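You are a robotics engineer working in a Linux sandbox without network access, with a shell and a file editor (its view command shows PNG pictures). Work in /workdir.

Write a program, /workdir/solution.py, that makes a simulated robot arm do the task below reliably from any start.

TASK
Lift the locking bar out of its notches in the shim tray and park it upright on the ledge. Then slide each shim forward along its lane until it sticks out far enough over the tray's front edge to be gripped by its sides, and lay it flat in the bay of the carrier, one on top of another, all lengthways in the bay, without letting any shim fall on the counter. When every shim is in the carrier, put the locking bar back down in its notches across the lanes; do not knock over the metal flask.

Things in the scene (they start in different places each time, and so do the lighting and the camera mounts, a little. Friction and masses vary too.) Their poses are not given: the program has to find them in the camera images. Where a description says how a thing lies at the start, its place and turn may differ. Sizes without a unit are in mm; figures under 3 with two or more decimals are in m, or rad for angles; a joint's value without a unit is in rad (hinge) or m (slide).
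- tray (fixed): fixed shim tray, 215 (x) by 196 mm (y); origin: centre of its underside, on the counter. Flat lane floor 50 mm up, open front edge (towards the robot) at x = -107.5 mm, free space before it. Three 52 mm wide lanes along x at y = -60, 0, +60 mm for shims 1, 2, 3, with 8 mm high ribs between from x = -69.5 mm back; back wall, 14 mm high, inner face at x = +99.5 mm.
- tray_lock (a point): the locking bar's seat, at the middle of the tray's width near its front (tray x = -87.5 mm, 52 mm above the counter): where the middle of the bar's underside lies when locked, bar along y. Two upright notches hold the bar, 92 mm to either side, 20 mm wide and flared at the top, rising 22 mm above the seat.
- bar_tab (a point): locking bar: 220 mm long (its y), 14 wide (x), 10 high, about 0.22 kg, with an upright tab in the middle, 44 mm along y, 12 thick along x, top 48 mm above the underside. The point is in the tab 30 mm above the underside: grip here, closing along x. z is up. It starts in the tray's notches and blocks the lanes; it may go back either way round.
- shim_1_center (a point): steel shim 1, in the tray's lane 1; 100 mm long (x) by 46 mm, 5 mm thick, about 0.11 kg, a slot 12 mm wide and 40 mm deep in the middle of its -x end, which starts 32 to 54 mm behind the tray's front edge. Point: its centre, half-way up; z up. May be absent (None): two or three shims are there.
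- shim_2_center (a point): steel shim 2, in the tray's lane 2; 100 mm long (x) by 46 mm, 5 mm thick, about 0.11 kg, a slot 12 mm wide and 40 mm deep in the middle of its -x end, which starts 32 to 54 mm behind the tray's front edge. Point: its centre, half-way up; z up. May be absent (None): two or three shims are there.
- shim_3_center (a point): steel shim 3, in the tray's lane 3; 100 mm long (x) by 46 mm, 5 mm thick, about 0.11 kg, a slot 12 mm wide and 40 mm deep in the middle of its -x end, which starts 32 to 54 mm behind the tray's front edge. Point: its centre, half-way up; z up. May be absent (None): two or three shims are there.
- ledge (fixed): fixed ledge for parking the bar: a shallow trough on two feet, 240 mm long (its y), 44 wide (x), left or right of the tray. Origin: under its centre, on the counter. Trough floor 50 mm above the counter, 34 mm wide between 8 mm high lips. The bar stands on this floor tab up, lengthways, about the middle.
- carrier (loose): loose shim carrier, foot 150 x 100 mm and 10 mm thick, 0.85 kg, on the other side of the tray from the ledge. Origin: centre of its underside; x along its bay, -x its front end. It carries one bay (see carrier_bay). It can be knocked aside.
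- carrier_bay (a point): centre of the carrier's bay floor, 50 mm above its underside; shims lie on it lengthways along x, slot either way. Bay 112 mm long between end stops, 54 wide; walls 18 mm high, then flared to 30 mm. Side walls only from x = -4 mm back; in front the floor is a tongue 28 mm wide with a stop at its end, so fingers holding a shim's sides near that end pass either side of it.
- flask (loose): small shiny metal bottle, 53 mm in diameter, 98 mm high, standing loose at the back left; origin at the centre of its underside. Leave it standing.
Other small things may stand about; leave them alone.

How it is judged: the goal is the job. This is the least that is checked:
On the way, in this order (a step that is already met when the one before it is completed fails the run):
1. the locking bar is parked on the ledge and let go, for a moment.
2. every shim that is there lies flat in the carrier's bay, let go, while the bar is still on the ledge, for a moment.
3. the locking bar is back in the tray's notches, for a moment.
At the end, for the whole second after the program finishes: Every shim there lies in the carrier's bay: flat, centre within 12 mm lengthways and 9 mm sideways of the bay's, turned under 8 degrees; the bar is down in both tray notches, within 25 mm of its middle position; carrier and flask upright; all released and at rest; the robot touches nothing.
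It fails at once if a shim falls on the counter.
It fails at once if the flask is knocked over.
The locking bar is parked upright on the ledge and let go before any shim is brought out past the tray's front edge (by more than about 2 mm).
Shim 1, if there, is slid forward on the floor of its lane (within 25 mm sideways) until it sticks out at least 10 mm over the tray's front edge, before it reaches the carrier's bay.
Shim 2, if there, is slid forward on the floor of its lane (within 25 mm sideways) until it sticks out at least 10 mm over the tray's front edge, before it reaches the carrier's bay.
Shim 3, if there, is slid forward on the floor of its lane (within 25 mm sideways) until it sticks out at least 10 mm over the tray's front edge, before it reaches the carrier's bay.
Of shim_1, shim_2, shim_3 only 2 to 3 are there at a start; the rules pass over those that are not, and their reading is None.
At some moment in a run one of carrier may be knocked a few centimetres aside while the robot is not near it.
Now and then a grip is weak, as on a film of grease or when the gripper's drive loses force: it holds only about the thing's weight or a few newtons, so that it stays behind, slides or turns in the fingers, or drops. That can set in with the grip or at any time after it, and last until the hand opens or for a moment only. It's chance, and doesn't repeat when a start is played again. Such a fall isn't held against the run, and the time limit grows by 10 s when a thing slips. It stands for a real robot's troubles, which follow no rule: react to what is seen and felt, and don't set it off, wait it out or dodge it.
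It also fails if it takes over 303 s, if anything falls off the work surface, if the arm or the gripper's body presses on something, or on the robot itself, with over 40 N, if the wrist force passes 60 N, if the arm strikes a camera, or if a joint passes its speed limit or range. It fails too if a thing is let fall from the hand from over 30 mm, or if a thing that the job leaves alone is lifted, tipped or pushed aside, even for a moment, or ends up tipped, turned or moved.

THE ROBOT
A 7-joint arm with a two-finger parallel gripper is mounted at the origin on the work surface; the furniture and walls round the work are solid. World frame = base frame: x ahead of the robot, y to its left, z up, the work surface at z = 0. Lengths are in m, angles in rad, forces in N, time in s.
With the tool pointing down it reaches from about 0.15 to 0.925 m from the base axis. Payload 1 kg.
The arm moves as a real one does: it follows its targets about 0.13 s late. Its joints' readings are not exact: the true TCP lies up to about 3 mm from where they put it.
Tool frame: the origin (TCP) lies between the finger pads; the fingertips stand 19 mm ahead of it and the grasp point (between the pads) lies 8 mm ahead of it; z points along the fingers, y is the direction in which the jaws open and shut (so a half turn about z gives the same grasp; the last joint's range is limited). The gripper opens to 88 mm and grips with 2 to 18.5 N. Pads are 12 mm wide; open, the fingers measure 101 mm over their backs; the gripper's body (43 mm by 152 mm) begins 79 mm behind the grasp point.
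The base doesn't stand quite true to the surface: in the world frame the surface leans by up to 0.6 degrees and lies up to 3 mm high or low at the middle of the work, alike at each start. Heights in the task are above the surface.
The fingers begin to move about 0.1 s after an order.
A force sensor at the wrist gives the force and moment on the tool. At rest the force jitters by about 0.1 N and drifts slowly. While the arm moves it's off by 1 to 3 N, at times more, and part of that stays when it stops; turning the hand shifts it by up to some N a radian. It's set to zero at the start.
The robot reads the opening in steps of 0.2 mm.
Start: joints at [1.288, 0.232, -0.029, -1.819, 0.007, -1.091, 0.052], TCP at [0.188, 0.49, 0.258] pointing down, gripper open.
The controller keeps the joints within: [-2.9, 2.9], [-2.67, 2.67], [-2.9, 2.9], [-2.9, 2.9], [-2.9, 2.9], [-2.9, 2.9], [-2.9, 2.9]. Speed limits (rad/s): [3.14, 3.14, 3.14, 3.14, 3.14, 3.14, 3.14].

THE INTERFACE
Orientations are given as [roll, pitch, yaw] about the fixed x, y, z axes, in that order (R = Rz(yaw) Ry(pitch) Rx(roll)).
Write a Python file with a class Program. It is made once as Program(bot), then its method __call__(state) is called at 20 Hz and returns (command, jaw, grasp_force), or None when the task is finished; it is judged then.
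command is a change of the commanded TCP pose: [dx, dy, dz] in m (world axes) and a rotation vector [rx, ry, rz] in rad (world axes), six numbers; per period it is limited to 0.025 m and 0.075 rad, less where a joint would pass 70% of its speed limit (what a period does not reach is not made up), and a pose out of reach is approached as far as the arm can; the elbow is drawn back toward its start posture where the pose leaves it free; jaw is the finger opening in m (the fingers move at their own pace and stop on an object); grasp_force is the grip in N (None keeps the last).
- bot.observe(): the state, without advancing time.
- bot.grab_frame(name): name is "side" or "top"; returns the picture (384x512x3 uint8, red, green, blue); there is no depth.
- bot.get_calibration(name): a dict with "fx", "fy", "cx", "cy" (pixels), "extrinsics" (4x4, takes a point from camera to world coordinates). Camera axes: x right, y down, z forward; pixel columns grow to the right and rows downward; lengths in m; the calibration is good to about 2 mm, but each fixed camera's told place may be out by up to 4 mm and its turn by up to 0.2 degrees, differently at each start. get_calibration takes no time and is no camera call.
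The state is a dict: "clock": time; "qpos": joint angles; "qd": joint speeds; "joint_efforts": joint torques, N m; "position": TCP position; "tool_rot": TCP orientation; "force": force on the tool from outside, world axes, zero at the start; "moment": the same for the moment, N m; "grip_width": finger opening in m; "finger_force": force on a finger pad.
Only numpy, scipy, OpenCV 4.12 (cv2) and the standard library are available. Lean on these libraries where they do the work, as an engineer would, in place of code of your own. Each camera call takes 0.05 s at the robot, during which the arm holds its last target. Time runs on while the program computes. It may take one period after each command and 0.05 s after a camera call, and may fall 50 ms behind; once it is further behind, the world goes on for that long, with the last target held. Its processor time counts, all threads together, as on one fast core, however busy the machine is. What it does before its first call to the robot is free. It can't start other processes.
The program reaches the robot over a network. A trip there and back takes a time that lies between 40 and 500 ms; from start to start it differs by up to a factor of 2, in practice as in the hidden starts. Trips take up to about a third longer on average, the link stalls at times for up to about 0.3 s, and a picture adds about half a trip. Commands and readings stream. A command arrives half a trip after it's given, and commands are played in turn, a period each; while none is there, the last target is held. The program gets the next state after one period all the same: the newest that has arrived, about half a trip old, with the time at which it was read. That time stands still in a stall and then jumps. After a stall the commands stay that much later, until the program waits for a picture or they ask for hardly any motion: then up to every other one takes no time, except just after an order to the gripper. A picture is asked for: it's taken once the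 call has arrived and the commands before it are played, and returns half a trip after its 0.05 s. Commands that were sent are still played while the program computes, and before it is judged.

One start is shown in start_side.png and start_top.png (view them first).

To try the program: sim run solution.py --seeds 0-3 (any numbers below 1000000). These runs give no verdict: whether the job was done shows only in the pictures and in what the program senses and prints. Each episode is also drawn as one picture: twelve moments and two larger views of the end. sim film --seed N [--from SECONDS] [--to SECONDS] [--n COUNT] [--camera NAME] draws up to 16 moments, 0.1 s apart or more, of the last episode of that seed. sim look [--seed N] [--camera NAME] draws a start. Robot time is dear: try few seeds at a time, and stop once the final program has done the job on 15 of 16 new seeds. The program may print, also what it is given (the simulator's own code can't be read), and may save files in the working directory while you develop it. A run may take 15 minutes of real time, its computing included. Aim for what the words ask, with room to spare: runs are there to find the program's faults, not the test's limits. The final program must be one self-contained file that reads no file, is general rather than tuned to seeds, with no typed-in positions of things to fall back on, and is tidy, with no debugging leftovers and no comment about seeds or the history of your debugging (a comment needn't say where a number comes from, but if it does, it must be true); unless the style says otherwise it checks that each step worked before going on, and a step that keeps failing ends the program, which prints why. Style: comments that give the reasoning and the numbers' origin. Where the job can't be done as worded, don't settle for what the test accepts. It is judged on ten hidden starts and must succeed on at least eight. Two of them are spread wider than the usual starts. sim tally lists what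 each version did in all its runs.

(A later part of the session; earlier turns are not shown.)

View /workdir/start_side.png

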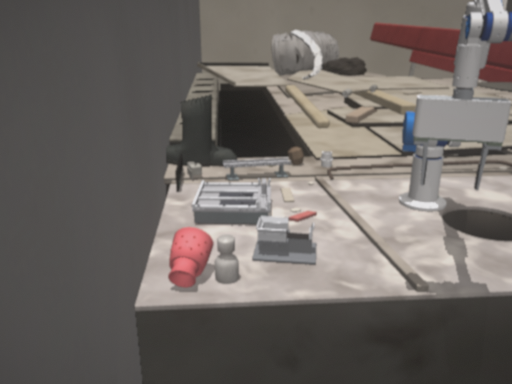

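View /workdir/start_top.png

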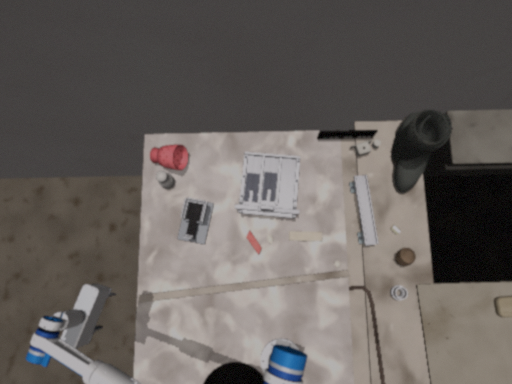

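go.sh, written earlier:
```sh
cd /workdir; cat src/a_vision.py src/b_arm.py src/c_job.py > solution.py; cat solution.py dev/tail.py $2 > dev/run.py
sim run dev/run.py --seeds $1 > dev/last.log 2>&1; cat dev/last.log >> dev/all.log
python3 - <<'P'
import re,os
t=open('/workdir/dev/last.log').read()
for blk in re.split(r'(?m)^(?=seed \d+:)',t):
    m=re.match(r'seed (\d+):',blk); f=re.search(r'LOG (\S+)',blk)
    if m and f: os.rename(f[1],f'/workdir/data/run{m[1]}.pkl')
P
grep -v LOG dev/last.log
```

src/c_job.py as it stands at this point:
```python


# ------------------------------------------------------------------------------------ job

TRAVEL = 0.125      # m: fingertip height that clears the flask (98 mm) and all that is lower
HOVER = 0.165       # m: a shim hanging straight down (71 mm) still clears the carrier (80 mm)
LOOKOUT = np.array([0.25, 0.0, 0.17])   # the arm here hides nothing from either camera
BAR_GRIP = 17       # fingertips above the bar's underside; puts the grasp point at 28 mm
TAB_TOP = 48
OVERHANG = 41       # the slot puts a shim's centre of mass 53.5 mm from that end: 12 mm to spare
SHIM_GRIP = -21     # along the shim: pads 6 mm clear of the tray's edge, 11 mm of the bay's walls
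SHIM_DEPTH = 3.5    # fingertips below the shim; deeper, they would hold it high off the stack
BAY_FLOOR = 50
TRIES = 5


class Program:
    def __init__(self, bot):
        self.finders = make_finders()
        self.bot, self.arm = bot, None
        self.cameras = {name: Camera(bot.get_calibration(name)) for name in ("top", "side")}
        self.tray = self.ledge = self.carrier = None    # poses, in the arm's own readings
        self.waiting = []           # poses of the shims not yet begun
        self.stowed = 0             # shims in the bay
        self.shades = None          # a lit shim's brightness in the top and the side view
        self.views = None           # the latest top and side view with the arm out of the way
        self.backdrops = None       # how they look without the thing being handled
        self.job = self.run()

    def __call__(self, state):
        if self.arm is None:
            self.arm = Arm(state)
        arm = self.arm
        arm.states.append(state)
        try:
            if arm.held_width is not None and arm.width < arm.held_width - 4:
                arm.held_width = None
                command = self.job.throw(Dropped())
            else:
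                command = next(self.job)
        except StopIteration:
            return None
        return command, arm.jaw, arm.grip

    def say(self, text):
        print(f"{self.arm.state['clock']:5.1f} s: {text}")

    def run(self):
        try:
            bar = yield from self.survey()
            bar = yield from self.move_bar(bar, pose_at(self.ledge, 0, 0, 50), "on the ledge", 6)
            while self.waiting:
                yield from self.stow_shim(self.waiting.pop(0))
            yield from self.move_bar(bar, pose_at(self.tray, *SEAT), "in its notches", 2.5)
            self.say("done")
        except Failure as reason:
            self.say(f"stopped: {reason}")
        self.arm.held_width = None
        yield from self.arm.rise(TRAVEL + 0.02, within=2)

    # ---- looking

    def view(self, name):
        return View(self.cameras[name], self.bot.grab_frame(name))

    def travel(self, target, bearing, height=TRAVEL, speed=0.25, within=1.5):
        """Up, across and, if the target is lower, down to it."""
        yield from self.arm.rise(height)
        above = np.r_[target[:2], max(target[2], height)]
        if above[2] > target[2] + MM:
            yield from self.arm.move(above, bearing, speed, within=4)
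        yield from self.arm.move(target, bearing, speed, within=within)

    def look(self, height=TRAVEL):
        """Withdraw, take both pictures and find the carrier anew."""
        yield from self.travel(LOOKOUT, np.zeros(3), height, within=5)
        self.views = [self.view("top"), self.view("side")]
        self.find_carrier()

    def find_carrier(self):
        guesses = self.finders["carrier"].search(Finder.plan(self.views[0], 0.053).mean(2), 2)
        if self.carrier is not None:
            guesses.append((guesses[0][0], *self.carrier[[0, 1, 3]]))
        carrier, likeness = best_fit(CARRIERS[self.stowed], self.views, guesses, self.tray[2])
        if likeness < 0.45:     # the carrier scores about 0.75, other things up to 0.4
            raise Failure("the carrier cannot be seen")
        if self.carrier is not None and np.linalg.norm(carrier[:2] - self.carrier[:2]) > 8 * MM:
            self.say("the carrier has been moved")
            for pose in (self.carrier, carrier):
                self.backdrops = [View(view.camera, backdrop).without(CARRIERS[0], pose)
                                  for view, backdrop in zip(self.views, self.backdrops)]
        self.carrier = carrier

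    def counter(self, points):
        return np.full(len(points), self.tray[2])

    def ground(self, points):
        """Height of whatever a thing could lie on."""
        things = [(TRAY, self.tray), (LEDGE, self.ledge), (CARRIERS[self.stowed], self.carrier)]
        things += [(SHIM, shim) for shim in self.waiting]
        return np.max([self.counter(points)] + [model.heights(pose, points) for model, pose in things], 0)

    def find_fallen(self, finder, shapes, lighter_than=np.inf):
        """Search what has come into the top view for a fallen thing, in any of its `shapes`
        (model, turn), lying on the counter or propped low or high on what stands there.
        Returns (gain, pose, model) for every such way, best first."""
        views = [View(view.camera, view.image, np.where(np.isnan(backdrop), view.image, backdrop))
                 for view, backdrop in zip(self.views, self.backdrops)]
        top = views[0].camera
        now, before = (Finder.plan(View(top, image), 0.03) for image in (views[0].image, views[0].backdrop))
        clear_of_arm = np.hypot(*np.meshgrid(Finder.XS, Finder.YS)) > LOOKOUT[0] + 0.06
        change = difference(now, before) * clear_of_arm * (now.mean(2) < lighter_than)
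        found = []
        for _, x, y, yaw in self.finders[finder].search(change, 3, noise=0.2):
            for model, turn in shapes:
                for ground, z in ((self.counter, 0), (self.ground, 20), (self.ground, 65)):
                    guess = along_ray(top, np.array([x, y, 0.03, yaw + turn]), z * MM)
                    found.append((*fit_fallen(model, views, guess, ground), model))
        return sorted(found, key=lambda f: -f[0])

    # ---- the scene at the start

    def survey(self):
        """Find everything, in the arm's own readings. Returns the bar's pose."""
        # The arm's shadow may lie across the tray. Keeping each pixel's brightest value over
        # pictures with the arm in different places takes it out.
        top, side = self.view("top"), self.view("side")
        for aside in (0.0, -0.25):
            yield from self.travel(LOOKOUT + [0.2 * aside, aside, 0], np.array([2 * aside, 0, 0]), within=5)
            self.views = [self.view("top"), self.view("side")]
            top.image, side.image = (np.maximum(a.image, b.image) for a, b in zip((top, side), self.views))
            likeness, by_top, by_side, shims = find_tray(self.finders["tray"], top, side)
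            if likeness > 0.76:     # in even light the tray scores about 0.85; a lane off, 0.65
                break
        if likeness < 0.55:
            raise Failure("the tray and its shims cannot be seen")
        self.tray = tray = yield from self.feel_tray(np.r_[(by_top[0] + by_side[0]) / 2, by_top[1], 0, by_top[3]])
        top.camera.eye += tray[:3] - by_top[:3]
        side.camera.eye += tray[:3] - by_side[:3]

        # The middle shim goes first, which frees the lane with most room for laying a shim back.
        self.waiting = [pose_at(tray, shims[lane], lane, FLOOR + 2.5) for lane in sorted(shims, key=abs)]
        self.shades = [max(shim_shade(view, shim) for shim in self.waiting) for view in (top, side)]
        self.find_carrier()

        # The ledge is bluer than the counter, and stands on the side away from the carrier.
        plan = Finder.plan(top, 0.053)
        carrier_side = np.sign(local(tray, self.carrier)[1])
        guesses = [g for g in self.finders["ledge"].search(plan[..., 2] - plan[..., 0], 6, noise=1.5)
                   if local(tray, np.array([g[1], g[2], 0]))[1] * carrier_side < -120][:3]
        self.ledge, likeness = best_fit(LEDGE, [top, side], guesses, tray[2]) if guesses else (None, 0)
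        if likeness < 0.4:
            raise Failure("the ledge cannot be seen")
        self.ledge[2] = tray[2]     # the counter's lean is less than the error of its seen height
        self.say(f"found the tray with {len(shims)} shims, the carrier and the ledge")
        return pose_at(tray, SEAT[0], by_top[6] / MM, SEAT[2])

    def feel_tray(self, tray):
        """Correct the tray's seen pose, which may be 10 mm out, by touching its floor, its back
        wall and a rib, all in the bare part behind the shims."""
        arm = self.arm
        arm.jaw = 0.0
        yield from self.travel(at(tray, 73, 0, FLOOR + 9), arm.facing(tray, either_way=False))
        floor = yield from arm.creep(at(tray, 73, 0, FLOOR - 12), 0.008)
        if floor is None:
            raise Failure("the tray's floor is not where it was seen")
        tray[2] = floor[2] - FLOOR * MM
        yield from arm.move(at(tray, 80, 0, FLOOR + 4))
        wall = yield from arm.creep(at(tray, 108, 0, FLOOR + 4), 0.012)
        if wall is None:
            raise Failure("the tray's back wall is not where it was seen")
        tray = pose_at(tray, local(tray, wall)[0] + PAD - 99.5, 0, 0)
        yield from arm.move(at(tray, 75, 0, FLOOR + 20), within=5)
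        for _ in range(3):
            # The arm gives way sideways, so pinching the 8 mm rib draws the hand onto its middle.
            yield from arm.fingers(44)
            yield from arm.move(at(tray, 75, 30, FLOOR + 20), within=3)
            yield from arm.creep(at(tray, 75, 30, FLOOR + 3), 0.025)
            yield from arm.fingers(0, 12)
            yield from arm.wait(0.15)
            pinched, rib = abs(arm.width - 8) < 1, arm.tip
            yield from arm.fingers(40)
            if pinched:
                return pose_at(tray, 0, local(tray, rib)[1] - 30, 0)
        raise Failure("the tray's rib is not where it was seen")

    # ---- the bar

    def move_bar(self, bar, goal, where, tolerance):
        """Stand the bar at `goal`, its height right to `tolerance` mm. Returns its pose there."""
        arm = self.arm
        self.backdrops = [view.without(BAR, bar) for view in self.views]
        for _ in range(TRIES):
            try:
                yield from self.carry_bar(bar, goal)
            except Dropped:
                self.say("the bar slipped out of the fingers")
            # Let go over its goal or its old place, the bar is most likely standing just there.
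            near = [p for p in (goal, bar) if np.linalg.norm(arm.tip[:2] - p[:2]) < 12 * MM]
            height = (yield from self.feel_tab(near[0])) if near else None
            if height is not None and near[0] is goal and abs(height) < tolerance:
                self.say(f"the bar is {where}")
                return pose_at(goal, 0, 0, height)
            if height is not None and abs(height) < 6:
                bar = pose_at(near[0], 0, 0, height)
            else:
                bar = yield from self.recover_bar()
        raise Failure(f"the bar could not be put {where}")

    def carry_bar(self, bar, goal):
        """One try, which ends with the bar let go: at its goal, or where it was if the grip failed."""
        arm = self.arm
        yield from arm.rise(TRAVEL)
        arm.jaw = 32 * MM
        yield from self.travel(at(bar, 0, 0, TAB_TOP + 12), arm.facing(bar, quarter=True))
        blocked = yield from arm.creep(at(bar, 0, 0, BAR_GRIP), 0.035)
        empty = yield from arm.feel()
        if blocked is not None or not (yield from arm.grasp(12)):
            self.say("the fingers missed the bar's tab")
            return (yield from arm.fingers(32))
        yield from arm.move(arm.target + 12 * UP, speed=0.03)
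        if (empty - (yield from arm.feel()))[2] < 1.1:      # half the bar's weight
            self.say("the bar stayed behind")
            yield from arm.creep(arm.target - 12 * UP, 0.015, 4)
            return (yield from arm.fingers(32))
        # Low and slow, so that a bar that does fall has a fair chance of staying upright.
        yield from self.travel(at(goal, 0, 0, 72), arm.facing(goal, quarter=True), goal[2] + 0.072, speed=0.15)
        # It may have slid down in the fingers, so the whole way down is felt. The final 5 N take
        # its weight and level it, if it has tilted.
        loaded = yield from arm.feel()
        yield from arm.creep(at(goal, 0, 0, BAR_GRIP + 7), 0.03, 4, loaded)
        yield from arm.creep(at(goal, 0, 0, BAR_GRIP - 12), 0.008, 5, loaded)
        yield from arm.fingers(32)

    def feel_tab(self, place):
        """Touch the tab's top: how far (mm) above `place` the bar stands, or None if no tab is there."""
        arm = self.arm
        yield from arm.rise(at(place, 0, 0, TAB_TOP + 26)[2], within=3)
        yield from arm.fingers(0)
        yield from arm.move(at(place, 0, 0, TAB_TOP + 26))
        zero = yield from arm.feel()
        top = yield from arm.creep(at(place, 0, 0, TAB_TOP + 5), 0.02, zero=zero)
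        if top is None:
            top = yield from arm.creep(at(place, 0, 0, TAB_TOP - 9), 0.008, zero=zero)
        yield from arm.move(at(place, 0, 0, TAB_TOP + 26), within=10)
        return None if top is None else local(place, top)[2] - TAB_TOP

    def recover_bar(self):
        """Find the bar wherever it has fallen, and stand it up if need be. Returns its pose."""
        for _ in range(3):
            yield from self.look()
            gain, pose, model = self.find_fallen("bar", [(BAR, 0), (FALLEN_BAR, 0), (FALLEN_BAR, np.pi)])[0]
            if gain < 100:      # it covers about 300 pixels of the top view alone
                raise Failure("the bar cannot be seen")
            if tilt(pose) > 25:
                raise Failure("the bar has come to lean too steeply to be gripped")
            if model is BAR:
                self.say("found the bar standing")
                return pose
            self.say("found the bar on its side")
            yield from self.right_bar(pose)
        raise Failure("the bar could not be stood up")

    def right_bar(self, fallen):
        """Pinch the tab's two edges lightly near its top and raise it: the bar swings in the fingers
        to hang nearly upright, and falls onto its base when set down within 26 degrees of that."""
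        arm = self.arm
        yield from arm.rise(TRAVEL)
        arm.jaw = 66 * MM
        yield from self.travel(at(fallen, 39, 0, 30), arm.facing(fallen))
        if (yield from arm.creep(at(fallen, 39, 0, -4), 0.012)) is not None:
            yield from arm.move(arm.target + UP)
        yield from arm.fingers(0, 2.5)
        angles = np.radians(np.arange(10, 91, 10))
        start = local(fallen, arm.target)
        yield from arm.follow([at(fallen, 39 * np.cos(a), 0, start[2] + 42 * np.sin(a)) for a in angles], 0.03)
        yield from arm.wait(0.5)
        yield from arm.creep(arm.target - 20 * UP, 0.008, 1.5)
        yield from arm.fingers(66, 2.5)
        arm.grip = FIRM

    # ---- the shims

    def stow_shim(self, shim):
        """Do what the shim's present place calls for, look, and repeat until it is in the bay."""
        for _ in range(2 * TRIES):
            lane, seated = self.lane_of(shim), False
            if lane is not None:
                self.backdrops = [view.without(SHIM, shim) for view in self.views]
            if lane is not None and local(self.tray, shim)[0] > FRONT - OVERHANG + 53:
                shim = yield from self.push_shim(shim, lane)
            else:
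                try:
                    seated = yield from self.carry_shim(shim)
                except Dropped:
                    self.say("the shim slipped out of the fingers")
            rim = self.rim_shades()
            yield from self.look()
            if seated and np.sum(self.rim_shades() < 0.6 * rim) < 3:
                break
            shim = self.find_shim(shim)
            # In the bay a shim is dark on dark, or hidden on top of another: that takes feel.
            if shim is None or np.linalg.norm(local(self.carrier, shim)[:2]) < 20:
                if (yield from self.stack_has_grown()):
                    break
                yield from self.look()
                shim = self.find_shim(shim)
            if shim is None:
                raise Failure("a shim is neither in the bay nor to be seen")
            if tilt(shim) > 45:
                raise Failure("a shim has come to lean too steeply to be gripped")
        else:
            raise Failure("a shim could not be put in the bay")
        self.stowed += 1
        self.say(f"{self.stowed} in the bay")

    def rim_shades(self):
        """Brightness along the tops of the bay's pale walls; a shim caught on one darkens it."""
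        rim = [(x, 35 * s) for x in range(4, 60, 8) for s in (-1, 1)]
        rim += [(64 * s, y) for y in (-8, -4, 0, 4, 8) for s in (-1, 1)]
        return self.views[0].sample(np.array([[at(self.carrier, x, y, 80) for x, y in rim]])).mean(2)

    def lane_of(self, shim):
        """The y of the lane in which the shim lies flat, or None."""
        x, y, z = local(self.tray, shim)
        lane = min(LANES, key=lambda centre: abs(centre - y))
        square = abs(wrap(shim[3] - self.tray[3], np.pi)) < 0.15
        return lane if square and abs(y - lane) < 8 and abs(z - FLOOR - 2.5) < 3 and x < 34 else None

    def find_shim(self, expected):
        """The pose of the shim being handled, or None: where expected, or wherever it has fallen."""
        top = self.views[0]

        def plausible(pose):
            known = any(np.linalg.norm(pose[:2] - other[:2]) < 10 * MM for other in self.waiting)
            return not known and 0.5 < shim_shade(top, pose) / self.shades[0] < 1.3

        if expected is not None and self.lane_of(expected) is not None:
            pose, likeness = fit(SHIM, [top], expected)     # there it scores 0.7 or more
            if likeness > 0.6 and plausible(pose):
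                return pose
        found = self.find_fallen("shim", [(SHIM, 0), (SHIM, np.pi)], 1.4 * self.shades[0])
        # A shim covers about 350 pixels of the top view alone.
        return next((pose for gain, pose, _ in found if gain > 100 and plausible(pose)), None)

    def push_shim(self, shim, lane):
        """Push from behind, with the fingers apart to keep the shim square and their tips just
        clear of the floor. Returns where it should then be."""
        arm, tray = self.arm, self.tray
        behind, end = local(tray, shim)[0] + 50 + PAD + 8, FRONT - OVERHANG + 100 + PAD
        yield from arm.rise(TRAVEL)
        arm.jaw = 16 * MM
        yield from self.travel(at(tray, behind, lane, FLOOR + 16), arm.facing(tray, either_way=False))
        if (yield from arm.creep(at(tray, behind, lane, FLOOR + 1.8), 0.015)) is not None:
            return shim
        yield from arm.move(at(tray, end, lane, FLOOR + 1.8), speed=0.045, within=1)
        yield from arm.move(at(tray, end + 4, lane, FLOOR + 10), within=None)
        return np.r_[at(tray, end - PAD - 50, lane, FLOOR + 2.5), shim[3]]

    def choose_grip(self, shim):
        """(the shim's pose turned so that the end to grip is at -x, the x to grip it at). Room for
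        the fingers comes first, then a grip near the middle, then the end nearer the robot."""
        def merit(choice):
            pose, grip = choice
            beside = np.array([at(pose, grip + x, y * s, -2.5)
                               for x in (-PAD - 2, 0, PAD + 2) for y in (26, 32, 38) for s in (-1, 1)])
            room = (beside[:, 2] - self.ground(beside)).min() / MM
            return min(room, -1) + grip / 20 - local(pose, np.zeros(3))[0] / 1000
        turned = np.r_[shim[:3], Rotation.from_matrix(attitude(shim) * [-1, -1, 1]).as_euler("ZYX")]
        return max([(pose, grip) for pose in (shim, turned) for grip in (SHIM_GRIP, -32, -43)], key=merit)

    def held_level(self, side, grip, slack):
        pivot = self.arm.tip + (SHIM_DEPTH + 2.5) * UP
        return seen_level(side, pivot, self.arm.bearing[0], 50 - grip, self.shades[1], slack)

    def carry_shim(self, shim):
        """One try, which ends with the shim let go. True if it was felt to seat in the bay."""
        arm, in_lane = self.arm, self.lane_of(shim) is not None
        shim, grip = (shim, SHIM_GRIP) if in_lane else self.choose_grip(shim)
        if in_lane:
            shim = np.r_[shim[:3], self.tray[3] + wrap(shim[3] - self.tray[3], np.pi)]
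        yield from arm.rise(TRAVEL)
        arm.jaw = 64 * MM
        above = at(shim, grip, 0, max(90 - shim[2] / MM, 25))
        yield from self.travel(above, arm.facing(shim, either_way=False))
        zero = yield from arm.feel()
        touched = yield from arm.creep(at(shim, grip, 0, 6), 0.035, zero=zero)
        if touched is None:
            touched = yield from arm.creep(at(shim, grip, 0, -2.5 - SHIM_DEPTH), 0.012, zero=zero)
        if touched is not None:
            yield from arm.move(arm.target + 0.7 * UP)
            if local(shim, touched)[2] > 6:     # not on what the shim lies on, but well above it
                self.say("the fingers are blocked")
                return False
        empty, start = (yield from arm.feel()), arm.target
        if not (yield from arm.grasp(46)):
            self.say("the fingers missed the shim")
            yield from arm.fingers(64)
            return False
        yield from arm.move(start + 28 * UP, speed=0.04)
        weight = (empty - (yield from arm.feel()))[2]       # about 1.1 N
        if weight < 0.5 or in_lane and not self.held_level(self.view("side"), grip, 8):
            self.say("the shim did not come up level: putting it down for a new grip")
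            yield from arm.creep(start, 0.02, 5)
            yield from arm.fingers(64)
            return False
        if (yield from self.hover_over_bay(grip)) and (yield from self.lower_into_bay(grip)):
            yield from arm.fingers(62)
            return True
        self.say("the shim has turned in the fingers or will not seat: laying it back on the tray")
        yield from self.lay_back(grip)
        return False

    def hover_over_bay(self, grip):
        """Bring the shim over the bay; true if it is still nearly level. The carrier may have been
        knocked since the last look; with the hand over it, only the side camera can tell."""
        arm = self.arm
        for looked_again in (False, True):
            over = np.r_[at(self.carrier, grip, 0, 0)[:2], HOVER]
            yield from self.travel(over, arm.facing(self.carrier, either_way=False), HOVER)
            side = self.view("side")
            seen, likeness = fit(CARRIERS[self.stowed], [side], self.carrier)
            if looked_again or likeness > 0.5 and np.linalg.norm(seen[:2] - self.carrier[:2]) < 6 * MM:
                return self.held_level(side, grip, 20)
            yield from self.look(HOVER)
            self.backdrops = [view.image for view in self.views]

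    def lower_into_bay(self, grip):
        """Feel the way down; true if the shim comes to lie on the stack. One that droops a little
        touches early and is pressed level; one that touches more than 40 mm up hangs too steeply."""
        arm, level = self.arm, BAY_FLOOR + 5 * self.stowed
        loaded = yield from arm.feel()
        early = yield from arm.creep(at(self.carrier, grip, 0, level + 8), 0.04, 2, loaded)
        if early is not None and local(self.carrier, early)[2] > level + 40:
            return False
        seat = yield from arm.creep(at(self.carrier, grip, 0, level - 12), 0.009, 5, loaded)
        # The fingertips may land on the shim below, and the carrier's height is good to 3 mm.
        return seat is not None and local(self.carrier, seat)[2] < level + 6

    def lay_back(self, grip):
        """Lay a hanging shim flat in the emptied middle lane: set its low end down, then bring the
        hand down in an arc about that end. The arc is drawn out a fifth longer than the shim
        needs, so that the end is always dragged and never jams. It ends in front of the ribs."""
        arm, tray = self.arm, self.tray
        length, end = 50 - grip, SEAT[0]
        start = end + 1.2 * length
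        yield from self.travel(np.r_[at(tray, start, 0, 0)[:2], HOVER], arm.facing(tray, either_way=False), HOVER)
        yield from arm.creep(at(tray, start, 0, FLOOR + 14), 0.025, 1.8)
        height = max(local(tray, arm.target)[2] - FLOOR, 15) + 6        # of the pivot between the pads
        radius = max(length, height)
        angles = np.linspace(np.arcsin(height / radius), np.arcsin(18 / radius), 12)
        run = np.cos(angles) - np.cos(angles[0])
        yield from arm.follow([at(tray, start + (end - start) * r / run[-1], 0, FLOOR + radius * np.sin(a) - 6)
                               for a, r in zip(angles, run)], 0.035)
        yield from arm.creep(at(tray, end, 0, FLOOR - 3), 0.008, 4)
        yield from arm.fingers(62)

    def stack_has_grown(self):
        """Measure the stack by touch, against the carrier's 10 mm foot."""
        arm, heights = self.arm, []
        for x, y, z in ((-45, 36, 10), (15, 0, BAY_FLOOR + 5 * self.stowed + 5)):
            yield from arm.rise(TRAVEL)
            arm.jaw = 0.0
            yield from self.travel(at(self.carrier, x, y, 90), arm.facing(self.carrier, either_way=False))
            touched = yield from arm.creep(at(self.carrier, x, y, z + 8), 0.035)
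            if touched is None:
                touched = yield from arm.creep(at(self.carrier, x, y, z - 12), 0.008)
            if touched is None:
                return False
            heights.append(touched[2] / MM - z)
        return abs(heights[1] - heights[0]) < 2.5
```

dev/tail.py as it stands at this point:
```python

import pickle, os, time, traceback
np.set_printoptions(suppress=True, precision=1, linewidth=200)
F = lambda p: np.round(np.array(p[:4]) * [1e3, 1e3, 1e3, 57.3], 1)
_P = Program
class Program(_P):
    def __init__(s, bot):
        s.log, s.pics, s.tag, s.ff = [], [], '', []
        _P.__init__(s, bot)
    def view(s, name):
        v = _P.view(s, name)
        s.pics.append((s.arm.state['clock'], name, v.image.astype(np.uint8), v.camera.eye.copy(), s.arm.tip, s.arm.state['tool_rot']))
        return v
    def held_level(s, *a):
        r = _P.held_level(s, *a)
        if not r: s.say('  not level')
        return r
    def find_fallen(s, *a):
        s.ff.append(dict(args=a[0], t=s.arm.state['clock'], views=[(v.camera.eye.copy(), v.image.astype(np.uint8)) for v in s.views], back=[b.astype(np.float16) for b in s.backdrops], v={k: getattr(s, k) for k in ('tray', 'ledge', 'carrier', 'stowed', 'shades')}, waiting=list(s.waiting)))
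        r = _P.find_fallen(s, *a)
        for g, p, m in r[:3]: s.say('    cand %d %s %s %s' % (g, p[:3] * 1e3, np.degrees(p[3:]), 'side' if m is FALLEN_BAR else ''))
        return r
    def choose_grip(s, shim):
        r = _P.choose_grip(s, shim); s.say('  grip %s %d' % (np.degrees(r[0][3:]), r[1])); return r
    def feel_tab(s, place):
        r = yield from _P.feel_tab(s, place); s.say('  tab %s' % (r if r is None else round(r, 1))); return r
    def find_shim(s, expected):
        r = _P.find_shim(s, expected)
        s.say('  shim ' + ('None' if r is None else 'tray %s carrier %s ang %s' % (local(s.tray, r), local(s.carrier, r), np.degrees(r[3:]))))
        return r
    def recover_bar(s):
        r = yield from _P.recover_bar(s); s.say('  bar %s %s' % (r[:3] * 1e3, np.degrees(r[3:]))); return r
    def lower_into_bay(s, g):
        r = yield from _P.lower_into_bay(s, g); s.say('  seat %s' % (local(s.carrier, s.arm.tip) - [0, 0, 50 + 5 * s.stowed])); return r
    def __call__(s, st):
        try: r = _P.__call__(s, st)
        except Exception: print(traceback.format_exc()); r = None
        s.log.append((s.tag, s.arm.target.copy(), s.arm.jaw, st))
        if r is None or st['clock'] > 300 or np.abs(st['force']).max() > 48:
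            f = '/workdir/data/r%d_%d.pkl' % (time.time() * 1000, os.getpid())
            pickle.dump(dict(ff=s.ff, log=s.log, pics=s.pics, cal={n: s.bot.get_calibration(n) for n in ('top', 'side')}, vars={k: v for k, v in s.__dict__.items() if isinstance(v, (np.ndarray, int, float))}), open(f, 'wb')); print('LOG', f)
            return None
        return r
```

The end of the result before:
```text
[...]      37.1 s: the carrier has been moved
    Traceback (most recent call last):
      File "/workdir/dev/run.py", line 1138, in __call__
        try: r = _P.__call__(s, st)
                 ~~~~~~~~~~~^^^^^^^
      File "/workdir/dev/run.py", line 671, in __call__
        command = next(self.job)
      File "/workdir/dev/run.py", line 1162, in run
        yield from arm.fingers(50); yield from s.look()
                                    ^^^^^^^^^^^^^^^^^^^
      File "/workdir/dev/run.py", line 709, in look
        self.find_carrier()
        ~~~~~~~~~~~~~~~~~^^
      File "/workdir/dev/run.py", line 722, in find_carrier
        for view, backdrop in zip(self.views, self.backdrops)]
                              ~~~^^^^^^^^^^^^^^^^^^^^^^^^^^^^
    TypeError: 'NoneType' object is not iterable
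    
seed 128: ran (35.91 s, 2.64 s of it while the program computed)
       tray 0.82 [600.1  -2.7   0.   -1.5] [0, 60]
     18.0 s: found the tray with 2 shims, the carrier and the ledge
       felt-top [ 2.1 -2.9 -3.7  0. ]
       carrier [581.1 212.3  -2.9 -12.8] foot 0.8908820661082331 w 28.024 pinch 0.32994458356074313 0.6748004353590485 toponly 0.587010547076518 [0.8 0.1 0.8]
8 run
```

```bash
cd /workdir; python3 - <<'E'
s=open('src/c_job.py').read()
def rep(a,b,n=None):
    global s
    assert a in s,a
    s=s.replace(a,b)
rep("self.backdrops = None       #","self.backdrops = []         #")
rep("if likeness > 0.76:","if likeness > 0.79:")
rep('''        self.waiting = []  ''','''        self.bay_error = np.zeros(3)    # where the carrier is felt less where it is seen
        self.bad_grips = []         # points at which a fallen shim could not be gripped
        self.waiting = []  ''')
rep('''the carrier and the ledge")
''','''the carrier and the ledge")
        if not (yield from self.feel_carrier()):
            yield from self.look()      # it may just have been knocked
            if not (yield from self.feel_carrier()):
                raise Failure("the carrier is not where it was seen")
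''')
rep('''    # ---- the bar
''','''    def feel_carrier(self):
        """Camera and arm agree at the tray, but at the carrier they can differ by 5 mm, and a shim
        has 4 mm of play. Close the fingers slowly about the 28 mm tongue until one touches it,
        too lightly to shift the carrier. True if that worked."""
        arm, carrier = self.arm, self.carrier
        arm.jaw = 50 * MM
        yield from self.travel(at(carrier, -32, 0, 90), arm.facing(carrier, either_way=False))
        if (yield from arm.creep(at(carrier, -32, 0, 36), 0.035)) is not None:
            return False
        yield from arm.wait(0.3)
        zero, across = arm.state["moment"], attitude(carrier)[:, 1]
        while arm.state["finger_force"] < 0.4 and arm.jaw > 24 * MM:
            arm.jaw -= 0.5 * MM
            yield np.zeros(6)
        # A sideways push on the fingertips shows most clearly in the moment at the wrist above.
        pushed = np.sign(np.cross(-UP, across) @ (arm.state["moment"] - zero))
        error = local(carrier, arm.tip)[1] + pushed * (arm.width - 28) / 2
        touched = arm.state["finger_force"] >= 0.4
        yield from arm.fingers(50)
        if touched:
            self.bay_error = across * error * MM
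        return touched

    def bay(self, *xyz):
        """A point of the carrier, as the arm must aim at it."""
        return at(self.carrier, *xyz) + self.bay_error

    # ---- the bar
''')
a=s.index("    def hover_over_bay")
s=s[:a]+s[a:].replace("at(self.carrier, ","self.bay(")
rep('''            return min(room, -1) + grip / 20 - local(pose, np.zeros(3))[0] / 1000''','''            tried = sum(np.linalg.norm(at(pose, grip, 0, 0) - bad) < 15 * MM for bad in self.bad_grips)
            return min(room, -1) + grip / 20 - 10 * tried - local(pose, np.zeros(3))[0] / 1000''')
rep('''Room for
        the fingers comes first, then a grip near the middle, then the end nearer the robot."""''','''Room for
        the fingers comes first, then not having failed there, then a grip near the middle, then
        the end nearer the robot."""''')
rep('''            if local(shim, touched)[2] > 6:     # not on what the shim lies on, but well above it
                self.say("the fingers are blocked")
                return False
''','''        # The fingertips may touch what the shim lies on, but not something well above it.
        blocked = touched is not None and local(shim, touched)[2] > 6
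''')
rep('''        if not (yield from arm.grasp(46)):
            self.say("the fingers missed the shim")
''','''        if blocked or not (yield from arm.grasp(46)):
            self.say("the fingers missed the shim")
            self.bad_grips.append(at(shim, grip, 0, 0))
''')
rep('''        """One try, which ends with the shim let go. True if it was felt to seat in the bay."""''','''        """One try, which ends with the shim let go. True if it was felt to seat in the bay, having
        been gripped flat in a lane: one picked up elsewhere may be held askew."""''')
rep('''            yield from arm.fingers(62)
            return True''','''            yield from arm.fingers(62)
            return in_lane''')
open('src/c_job.py','w').write(s)
s=open('dev/tail.py').read()
s=s.replace("    def feel_tab(s","""    def feel_carrier(s):
        r = yield from _P.feel_carrier(s); s.say('  bay error %s %s' % (r, s.bay_error * 1e3)); return r
    def feel_tab(s""",1)
open('dev/tail.py','w').write(s)
E
bash dev/go.sh 106,111,24,123 | grep -v -e drawn -e printed
```

```text
seed 106: ran (130.53 s, 5.22 s of it while the program computed)
  peaks (forces smoothed over 0.04 s; joint_speed as a share of its limit): {'wrist_N': 9.93, 'joint_speed': 0.47}
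     21.5 s: found the tray with 2 shims, the carrier and the ledge
     30.6 s:   bay error True [0.8 2.3 0. ]
     51.8 s:   tab -2.0
     51.8 s: the bar is on the ledge
     60.7 s: the carrier has been moved
     60.7 s:   shim tray [-96.9  -2.2  52.5] carrier [ 108.1 -249.3   52.9] ang [-7.6]
     75.6 s:   seat [-21.    2.8  -0.9]
     79.7 s: 1 in the bay
     89.5 s:   shim tray [-98.5 -59.1  52.5] carrier [ 119.3 -304.8   53.2] ang [-7.2]
    103.8 s:   seat [-20.7   3.1   0.2]
    107.8 s: 2 in the bay
    128.4 s:   tab 0.2
    128.4 s: the bar is in its notches
    128.4 s: done
seed 111: ran (149.29 s, 5.72 s of it while the program computed)
  peaks (forces smoothed over 0.04 s; joint_speed as a share of its limit): {'wrist_N': 10.14, 'joint_speed': 0.51}
     21.0 s: found the tray with 2 shims, the carrier and the ledge
     32.7 s:   bay error False [0. 0. 0.]
     36.6 s: the carrier has been moved
     45.6 s:   bay error True [-0.2  0.4  0. ]
     65.9 s:   tab -2.0
     65.9 s: the bar is on the ledge
     74.9 s:   shim tray [-98.3   0.8  52.5] carrier [-114.6 -390.7   50.7] ang [-5.6]
     91.2 s:   seat [-20.6   0.7  -2.4]
     95.8 s: 1 in the bay
    106.0 s:   shim tray [-97.3 -58.8  52.5] carrier [-149.7 -438.9   50.9] ang [-4.3]
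    122.4 s:   seat [-20.1   0.8  -1.6]
    127.0 s: 2 in the bay
    147.3 s:   tab 0.1
    147.3 s: the bar is in its notches
    147.3 s: done
seed 24: ran (143.09 s, 4.17 s of it while the program computed)
  peaks (forces smoothed over 0.04 s; joint_speed as a share of its limit): {'wrist_N': 12.62, 'joint_speed': 0.62}
     18.1 s: found the tray with 2 shims, the carrier and the ledge
     27.9 s:   bay error True [-1.   4.5  0. ]
     35.4 s: the bar slipped out of the fingers
     40.1 s:   tab -0.0
     58.4 s:   tab -1.8
     58.4 s: the bar is on the ledge
     67.3 s: the carrier has been moved
     67.3 s:   shim tray [-98.2  -1.5  52.5] carrier [  45.5 -420.    51.9] ang [-4.]
     84.0 s:   seat [-20.5   4.9  -1.1]
     88.4 s: 1 in the bay
     99.3 s:   shim tray [-97.4 -62.9  52.5] carrier [  24.5 -478.1   52.1] ang [-3.7]
    115.9 s:   seat [-20.    5.2   0.5]
    120.3 s: 2 in the bay
    141.1 s:   tab -0.0
    141.1 s: the bar is in its notches
    141.1 s: done
seed 123: ran (123.26 s, 4.18 s of it while the program computed)
  peaks (forces smoothed over 0.04 s; joint_speed as a share of its limit): {'wrist_N': 9.56, 'joint_speed': 0.48}
     17.8 s: found the tray with 2 shims, the carrier and the ledge
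     26.8 s:   bay error True [-0.2  3.   0. ]
     46.9 s:   tab -1.6
     46.9 s: the bar is on the ledge
     55.8 s: the carrier has been moved
     55.8 s:   shim tray [-96.8  -1.9  52.5] carrier [  23.4 -162.2   50.8] ang [-3.7]
     71.1 s:   seat [-20.9   3.3  -3.8]
     74.0 s: 1 in the bay
     84.0 s:   shim tray [-97.1  59.6  52.5] carrier [  31.2 -101.    51. ] ang [-4.3]
     97.9 s:   seat [-20.5   3.4  -2.7]
    100.7 s: 2 in the bay
    121.2 s:   tab -0.0
    121.2 s: the bar is in its notches
    121.2 s: done
4 run
```

```bash
cd /workdir; python3 - <<'E'
s=open('src/c_job.py').read()
def rep(a,b,n=None):
    global s
    assert a in s,a
    s=s.replace(a,b)
rep('''        if not (yield from self.feel_carrier()):
            yield from self.look()      # it may just have been knocked
            if not (yield from self.feel_carrier()):
                raise Failure("the carrier is not where it was seen")
''','''        yield from self.feel_carrier()
''')
a=s.index("    def feel_carrier"); b=s.index("    def bay(")
s=s[:a]+'''    def feel_carrier(self):
        """Camera and arm agree at the tray, but at the carrier they can differ by 5 mm, and a shim
        has 4 mm of play. Close the fingers slowly about the 28 mm tongue until one touches it,
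        too lightly to shift the carrier."""
        arm = self.arm
        for _ in range(3):
            arm.jaw = 50 * MM
            yield from self.go_over_carrier(-32, TRAVEL)
            yield from arm.move(self.bay(-32, 0, 90), within=3)
            if (yield from arm.creep(self.bay(-32, 0, 36), 0.035)) is None:
                yield from arm.wait(0.3)
                zero, across = arm.state["moment"], attitude(self.carrier)[:, 1]
                while arm.state["finger_force"] < 0.4 and arm.jaw > 24 * MM:
                    arm.jaw -= 0.5 * MM
                    yield np.zeros(6)
                # A sideways push on the fingertips shows most clearly in the moment at the wrist.
                pushed = np.sign(np.cross(-UP, across) @ (arm.state["moment"] - zero))
                error = local(self.carrier, arm.tip)[1] + pushed * (arm.width - 28) / 2
                touched = arm.state["finger_force"] >= 0.4
                yield from arm.fingers(50)
                if touched:
                    self.bay_error = across * error * MM
                    return
            yield from self.look()
        raise Failure("the carrier is not where it was seen")

    def go_over_carrier(self, x, height):
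        """Bring the hand over the carrier at this x. It may have been knocked since the last look,
        and from under the hand only the side camera sees it. Returns that camera's view."""
        for looked_again in (False, True):
            over = np.r_[self.bay(x, 0, 0)[:2], height]
            yield from self.travel(over, self.arm.facing(self.carrier, either_way=False), height)
            side = self.view("side")
            seen, likeness = fit(CARRIERS[self.stowed], [side], self.carrier)
            if looked_again or likeness > 0.5 and np.linalg.norm(seen[:2] - self.carrier[:2]) < 6 * MM:
                return side
            yield from self.look(height)
            self.backdrops = [view.image for view in self.views]

'''+s[b:]
a=s.index("    def hover_over_bay"); b=s.index("    def lower_into_bay")
s=s[:a]+s[b:]
rep('''        if (yield from self.hover_over_bay(grip)) and (yield from self.lower_into_bay(grip)):''','''        side = yield from self.go_over_carrier(grip, HOVER)
        if self.held_level(side, grip, 20) and (yield from self.lower_into_bay(grip)):''')
rep('''        pivot = self.arm.tip + (SHIM_DEPTH + 2.5) * UP
        return seen_level(side, pivot, self.arm.bearing[0], 50 - grip, self.shades[1], slack)
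''','''        """Whether the held shim looks level. Glare could make it look wrong every time, so after
        two alarms about one shim this is left to feel."""
        pivot = self.arm.tip + (SHIM_DEPTH + 2.5) * UP
        if self.alarms >= 2 or seen_level(side, pivot, self.arm.bearing[0], 50 - grip, self.shades[1], slack):
            return True
        self.alarms += 1
        return False
''')
rep('''        for _ in range(2 * TRIES):
            lane''','''        self.alarms, self.bad_grips = 0, []
        for _ in range(2 * TRIES):
            lane''')
rep('''        self.waiting = []  ''','''        self.alarms = 0             # times the present shim has looked crooked in the fingers
        self.waiting = []  ''')
rep("if height is not None and abs(height) < 6:","if height is not None:")
rep("def plausible(pose):","def plausible(pose, lightest):")
rep("0.5 < shim_shade(top, pose) / self.shades[0] < 1.3","0.5 < shim_shade(top, pose) / self.shades[0] < lightest")
rep("likeness > 0.6 and plausible(pose)","likeness > 0.55 and plausible(pose, 1.45)")
rep("gain > 100 and plausible(pose)","gain > 100 and plausible(pose, 1.3)")
open('src/c_job.py','w').write(s)
E
cat dev/fault.py - > dev/f1.py <<'E'
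MAXF=2; PROB=1; KINDS={'shim':['weak','weak','brief']}; TIMES={'shim':(0,3.5)}
E
bash dev/go.sh 111,110,117,133 dev/f1.py | grep -v -e drawn -e printed
```

```text
seed 111: ran (214.18 s, 9.06 s of it while the program computed)
  peaks (forces smoothed over 0.04 s; joint_speed as a share of its limit): {'wrist_N': 39.14, 'joint_speed': 0.51}
     21.6 s: found the tray with 2 shims, the carrier and the ledge
     30.0 s: the carrier has been moved
     39.5 s:   bay error None [-0.1  0.2  0. ]
     59.7 s:   tab -2.0
     59.7 s: the bar is on the ledge
     68.7 s:   shim tray [-98.5   1.   52.5] carrier [-114.8 -390.4   50.8] ang [-5.7]
     75.0 s: FAULT planned shim weak at 77.2
     82.0 s:   seat [-19.3   0.5  67.7]
     82.0 s: the shim has turned in the fingers or will not seat: laying it back on the tray
     96.2 s:   shim tray [-84.1   0.7  52.5] carrier [-103.1 -399.2   50.8] ang [-5.7]
    104.0 s:   shim tray [-98.4   1.9  52.5] carrier [-113.9 -389.7   50.8] ang [-5.6]
    110.4 s: FAULT planned shim brief at 113.7
    117.5 s:   seat [-18.9   0.5  68.2]
    117.5 s: the shim has turned in the fingers or will not seat: laying it back on the tray
    131.7 s:   shim tray [-87.5   0.2  52.5] carrier [-106.3 -397.5   50.8] ang [-5.4]
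    139.4 s:   shim tray [-98.2   1.6  52.5] carrier [-114.  -390.1   50.8] ang [-5.7]
    155.6 s:   seat [-20.6   0.5  -2.3]
    160.2 s: 1 in the bay
    170.3 s:   shim tray [-97.4 -58.9  52.5] carrier [-149.7 -439.    50.9] ang [-4.3]
    186.7 s:   seat [-20.1   0.6  -1.6]
    191.4 s: 2 in the bay
    212.2 s:   tab 0.1
    212.2 s: the bar is in its notches
    212.2 s: done
seed 110: ran (245.62 s, 18.16 s of it while the program computed)
  peaks (forces smoothed over 0.04 s; joint_speed as a share of its limit): {'wrist_N': 11.54, 'joint_speed': 0.69}
     18.8 s: found the tray with 3 shims, the carrier and the ledge
     28.3 s:   bay error None [0.1 1.9 0. ]
     49.2 s:   tab -2.1
     49.2 s: the bar is on the ledge
     58.2 s: the carrier has been moved
     58.2 s:   shim tray [-97.1  -0.6  52.5] carrier [  58.3 -158.7   52.2] ang [1.2]
     64.7 s: FAULT planned shim weak at 66.5
     70.0 s:   seat [-19.1   2.5  65.6]
     70.0 s: the shim has turned in the fingers or will not seat: laying it back on the tray
     82.8 s:   shim tray [-75.5  -1.9  52.5] carrier [  80.1 -157.6   52.2] ang [3.6]
     90.8 s:   shim tray [-97.3  -1.3  52.5] carrier [  58.  -159.5   52.2] ang [0.5]
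     97.6 s: FAULT planned shim weak at 100.8
    102.8 s:   seat [-19.1   2.6  65.4]
    102.8 s: the shim has turned in the fingers or will not seat: laying it back on the tray
    115.7 s:     cand 187 [457.8  -4.6  24.4] [171.   26.8  -4.7] 
    115.7 s:     cand 171 [460.8  -6.1  -1.1] [170.6   0.    0. ] 
    115.7 s:     cand 168 [460.9  -5.5  -1.1] [170.6  -0.2  -0.4] 
    115.7 s:   shim tray [-156.9  -13.2   28. ] carrier [   1.1 -178.3   27.9] ang [171.   26.8  -4.7]
    115.7 s:   grip [ -9.  -26.8   4.7] -21
    125.9 s: the fingers missed the shim
    129.9 s:     cand 184 [457.6  -5.8  23.6] [170.3  27.9   0.4] 
    129.9 s:     cand 170 [461.   -6.2  -1.1] [170.6   0.    0. ] 
    129.9 s:     cand 168 [460.5  -5.6  -1.1] [170.2  -0.1  -0.4] 
    129.9 s:   shim tray [-157.2  -14.4   27.2] carrier [   1.1 -179.5   27. ] ang [170.3  27.9   0.4]
    129.9 s:   grip [170.3  27.9   0.4] -21
    143.9 s: the fingers missed the shim
    151.1 s:     cand 186 [457.8  -4.6  24.5] [171.   27.   -4.6] 
    151.1 s:     cand 170 [460.9  -6.2  -1.1] [170.6   0.    0. ] 
    151.1 s:     cand 168 [461.2  -5.7  -1.1] [170.3  -0.1  -0.4] 
    151.1 s:   shim tray [-156.9  -13.3   28.1] carrier [   1.3 -178.5   27.9] ang [171.   27.   -4.6]
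    151.1 s:   grip [ -9.  -27.    4.6] -43
    161.1 s: the fingers missed the shim
    165.6 s:     cand 141 [458.8   9.1  24.4] [157.1  29.2   0.7] 
    165.6 s:     cand 123 [462.1   8.7  -1.1] [158.2   0.    0. ] 
    165.6 s:     cand 122 [461.8   9.   -1.1] [158.9   0.    0. ] 
    165.6 s:   shim tray [-155.9    0.5   28. ] carrier [   0.7 -164.7   27.7] ang [157.1  29.2   0.7]
    165.6 s:   grip [-22.9 -29.2  -0.7] -21
    181.5 s: the fingers missed the shim
    185.9 s:     cand 150 [460.5   9.3  25.1] [157.6  25.3 -10.3] 
    185.9 s:     cand 125 [461.6   9.1  -1.1] [158.2  -0.   -0.1] 
    185.9 s:     cand 122 [462.1   8.9  -1.1] [158.3   0.    0. ] 
    185.9 s:   shim tray [-154.2    0.7   28.7] carrier [   2.3 -164.3   28.4] ang [157.6  25.3 -10.3]
    185.9 s:   grip [-22.4 -25.3  10.3] -43
    210.1 s: the fingers missed the shim
    215.4 s:     cand 221 [ 140.2 -400.9   -1.1] [-111.    0.    0.] 
    215.4 s:     cand 221 [ 140.2 -400.9   -1.1] [-111.    0.    0.] 
    215.4 s:     cand 221 [ 140.2 -400.9   -1.1] [-111.    0.    0.] 
    215.4 s:   shim tray [-154.1    0.7   28.7] carrier [   2.5 -164.3   28.4] ang [157.6  25.1 -10.7]
    215.4 s:   grip [157.6  25.1 -10.7] -43
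    234.3 s: the fingers missed the shim
    242.4 s:     cand 212 [ 140.  -400.9   -1.1] [-111.2    0.     0. ] 
    242.4 s:     cand 212 [ 140.  -400.9   -1.1] [-111.2    0.     0. ] 
    242.4 s:     cand 212 [ 140.  -400.9   -1.1] [-111.2    0.     0. ] 
    242.4 s:   shim tray [-152.3    0.3    2.5] carrier [   4.3 -164.4    2.2] ang [158.3  -0.   -0. ]
    242.4 s: stopped: a shim could not be put in the bay
seed 117: ran (192.62 s, 5.72 s of it while the program computed)
  peaks (forces smoothed over 0.04 s; joint_speed as a share of its limit): {'wrist_N': 39.61, 'joint_speed': 0.46}
     18.2 s: found the tray with 2 shims, the carrier and the ledge
     28.0 s:   bay error None [-0.1 -1.3 -0. ]
     48.9 s:   tab -1.8
     48.9 s: the bar is on the ledge
     58.1 s: the carrier has been moved
     58.1 s:   shim tray [-97.5   0.1  52.5] carrier [ 138.2 -248.2   49.7] ang [2.6]
     64.8 s: FAULT planned shim brief at 67.2
     68.9 s:   not level
     68.9 s: the shim has turned in the fingers or will not seat: laying it back on the tray
     81.6 s:   shim tray [-83.7   0.2  52.5] carrier [ 151.2 -246.1   49.9] ang [2.3]
     89.6 s:   shim tray [-97.5   0.5  52.5] carrier [ 138.3 -247.7   49.7] ang [2.7]
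     96.1 s: FAULT planned shim brief at 98.4
    100.3 s:   not level
    100.3 s: the shim has turned in the fingers or will not seat: laying it back on the tray
    112.9 s:   shim tray [-71.4   0.9  52.5] carrier [ 163.3 -243.4   49.9] ang [2.4]
    121.2 s:   shim tray [-97.5   0.9  52.5] carrier [ 138.  -247.4   49.7] ang [2.6]
    136.8 s:   seat [-20.8  -0.9  -4.2]
    141.0 s: 1 in the bay
    150.6 s:   shim tray [-97.6  59.   52.5] carrier [ 126.8 -193.2   49.1] ang [3.1]
    165.8 s:   seat [-20.7  -1.   -3. ]
    170.1 s: 2 in the bay
    190.6 s:   tab -0.1
    190.6 s: the bar is in its notches
    190.6 s: done
seed 133: ran (203.14 s, 8.12 s of it while the program computed)
  peaks (forces smoothed over 0.04 s; joint_speed as a share of its limit): {'wrist_N': 11.93, 'joint_speed': 0.39}
     18.2 s: found the tray with 3 shims, the carrier and the ledge
     28.2 s:   bay error None [-0.2 -0.5 -0. ]
     49.0 s:   tab -2.4
     49.0 s: the bar is on the ledge
     58.5 s:   shim tray [-98.1  -0.3  52.5] carrier [ 107.5 -240.2   50.6] ang [5.5]
     65.0 s: FAULT planned shim weak at 66.2
     70.5 s:   seat [-20.4   0.4  63.8]
     70.5 s: the shim has turned in the fingers or will not seat: laying it back on the tray
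     83.7 s:   shim tray [-73.9   0.1  52.5] carrier [ 129.9 -230.7   50.6] ang [5.]
     92.2 s:   shim tray [-98.    0.9  52.5] carrier [ 107.1 -239.    50.6] ang [6.]
     98.6 s: FAULT planned shim brief at 99.3
     99.8 s:   not level
     99.8 s: the shim did not come up level: putting it down for a new grip
    104.5 s:   shim tray [-97.1   1.6  52.5] carrier [ 107.7 -238.    50.6] ang [6.4]
    119.4 s:   seat [-21.    0.1  -2.5]
    123.5 s: 1 in the bay
    133.4 s:   shim tray [-98.2 -59.6  52.5] carrier [ 127.4 -295.9   50.6] ang [5.2]
    148.4 s:   seat [-20.5   0.5  -2.4]
    152.3 s: 2 in the bay
    162.1 s:   shim tray [-98.   59.5  52.5] carrier [  83.2 -184.9   50.2] ang [5.4]
    176.7 s:   seat [-20.4   0.5  -2.2]
    180.7 s: 3 in the bay
    201.2 s:   tab -0.2
    201.2 s: the bar is in its notches
    201.2 s: done
4 run
```

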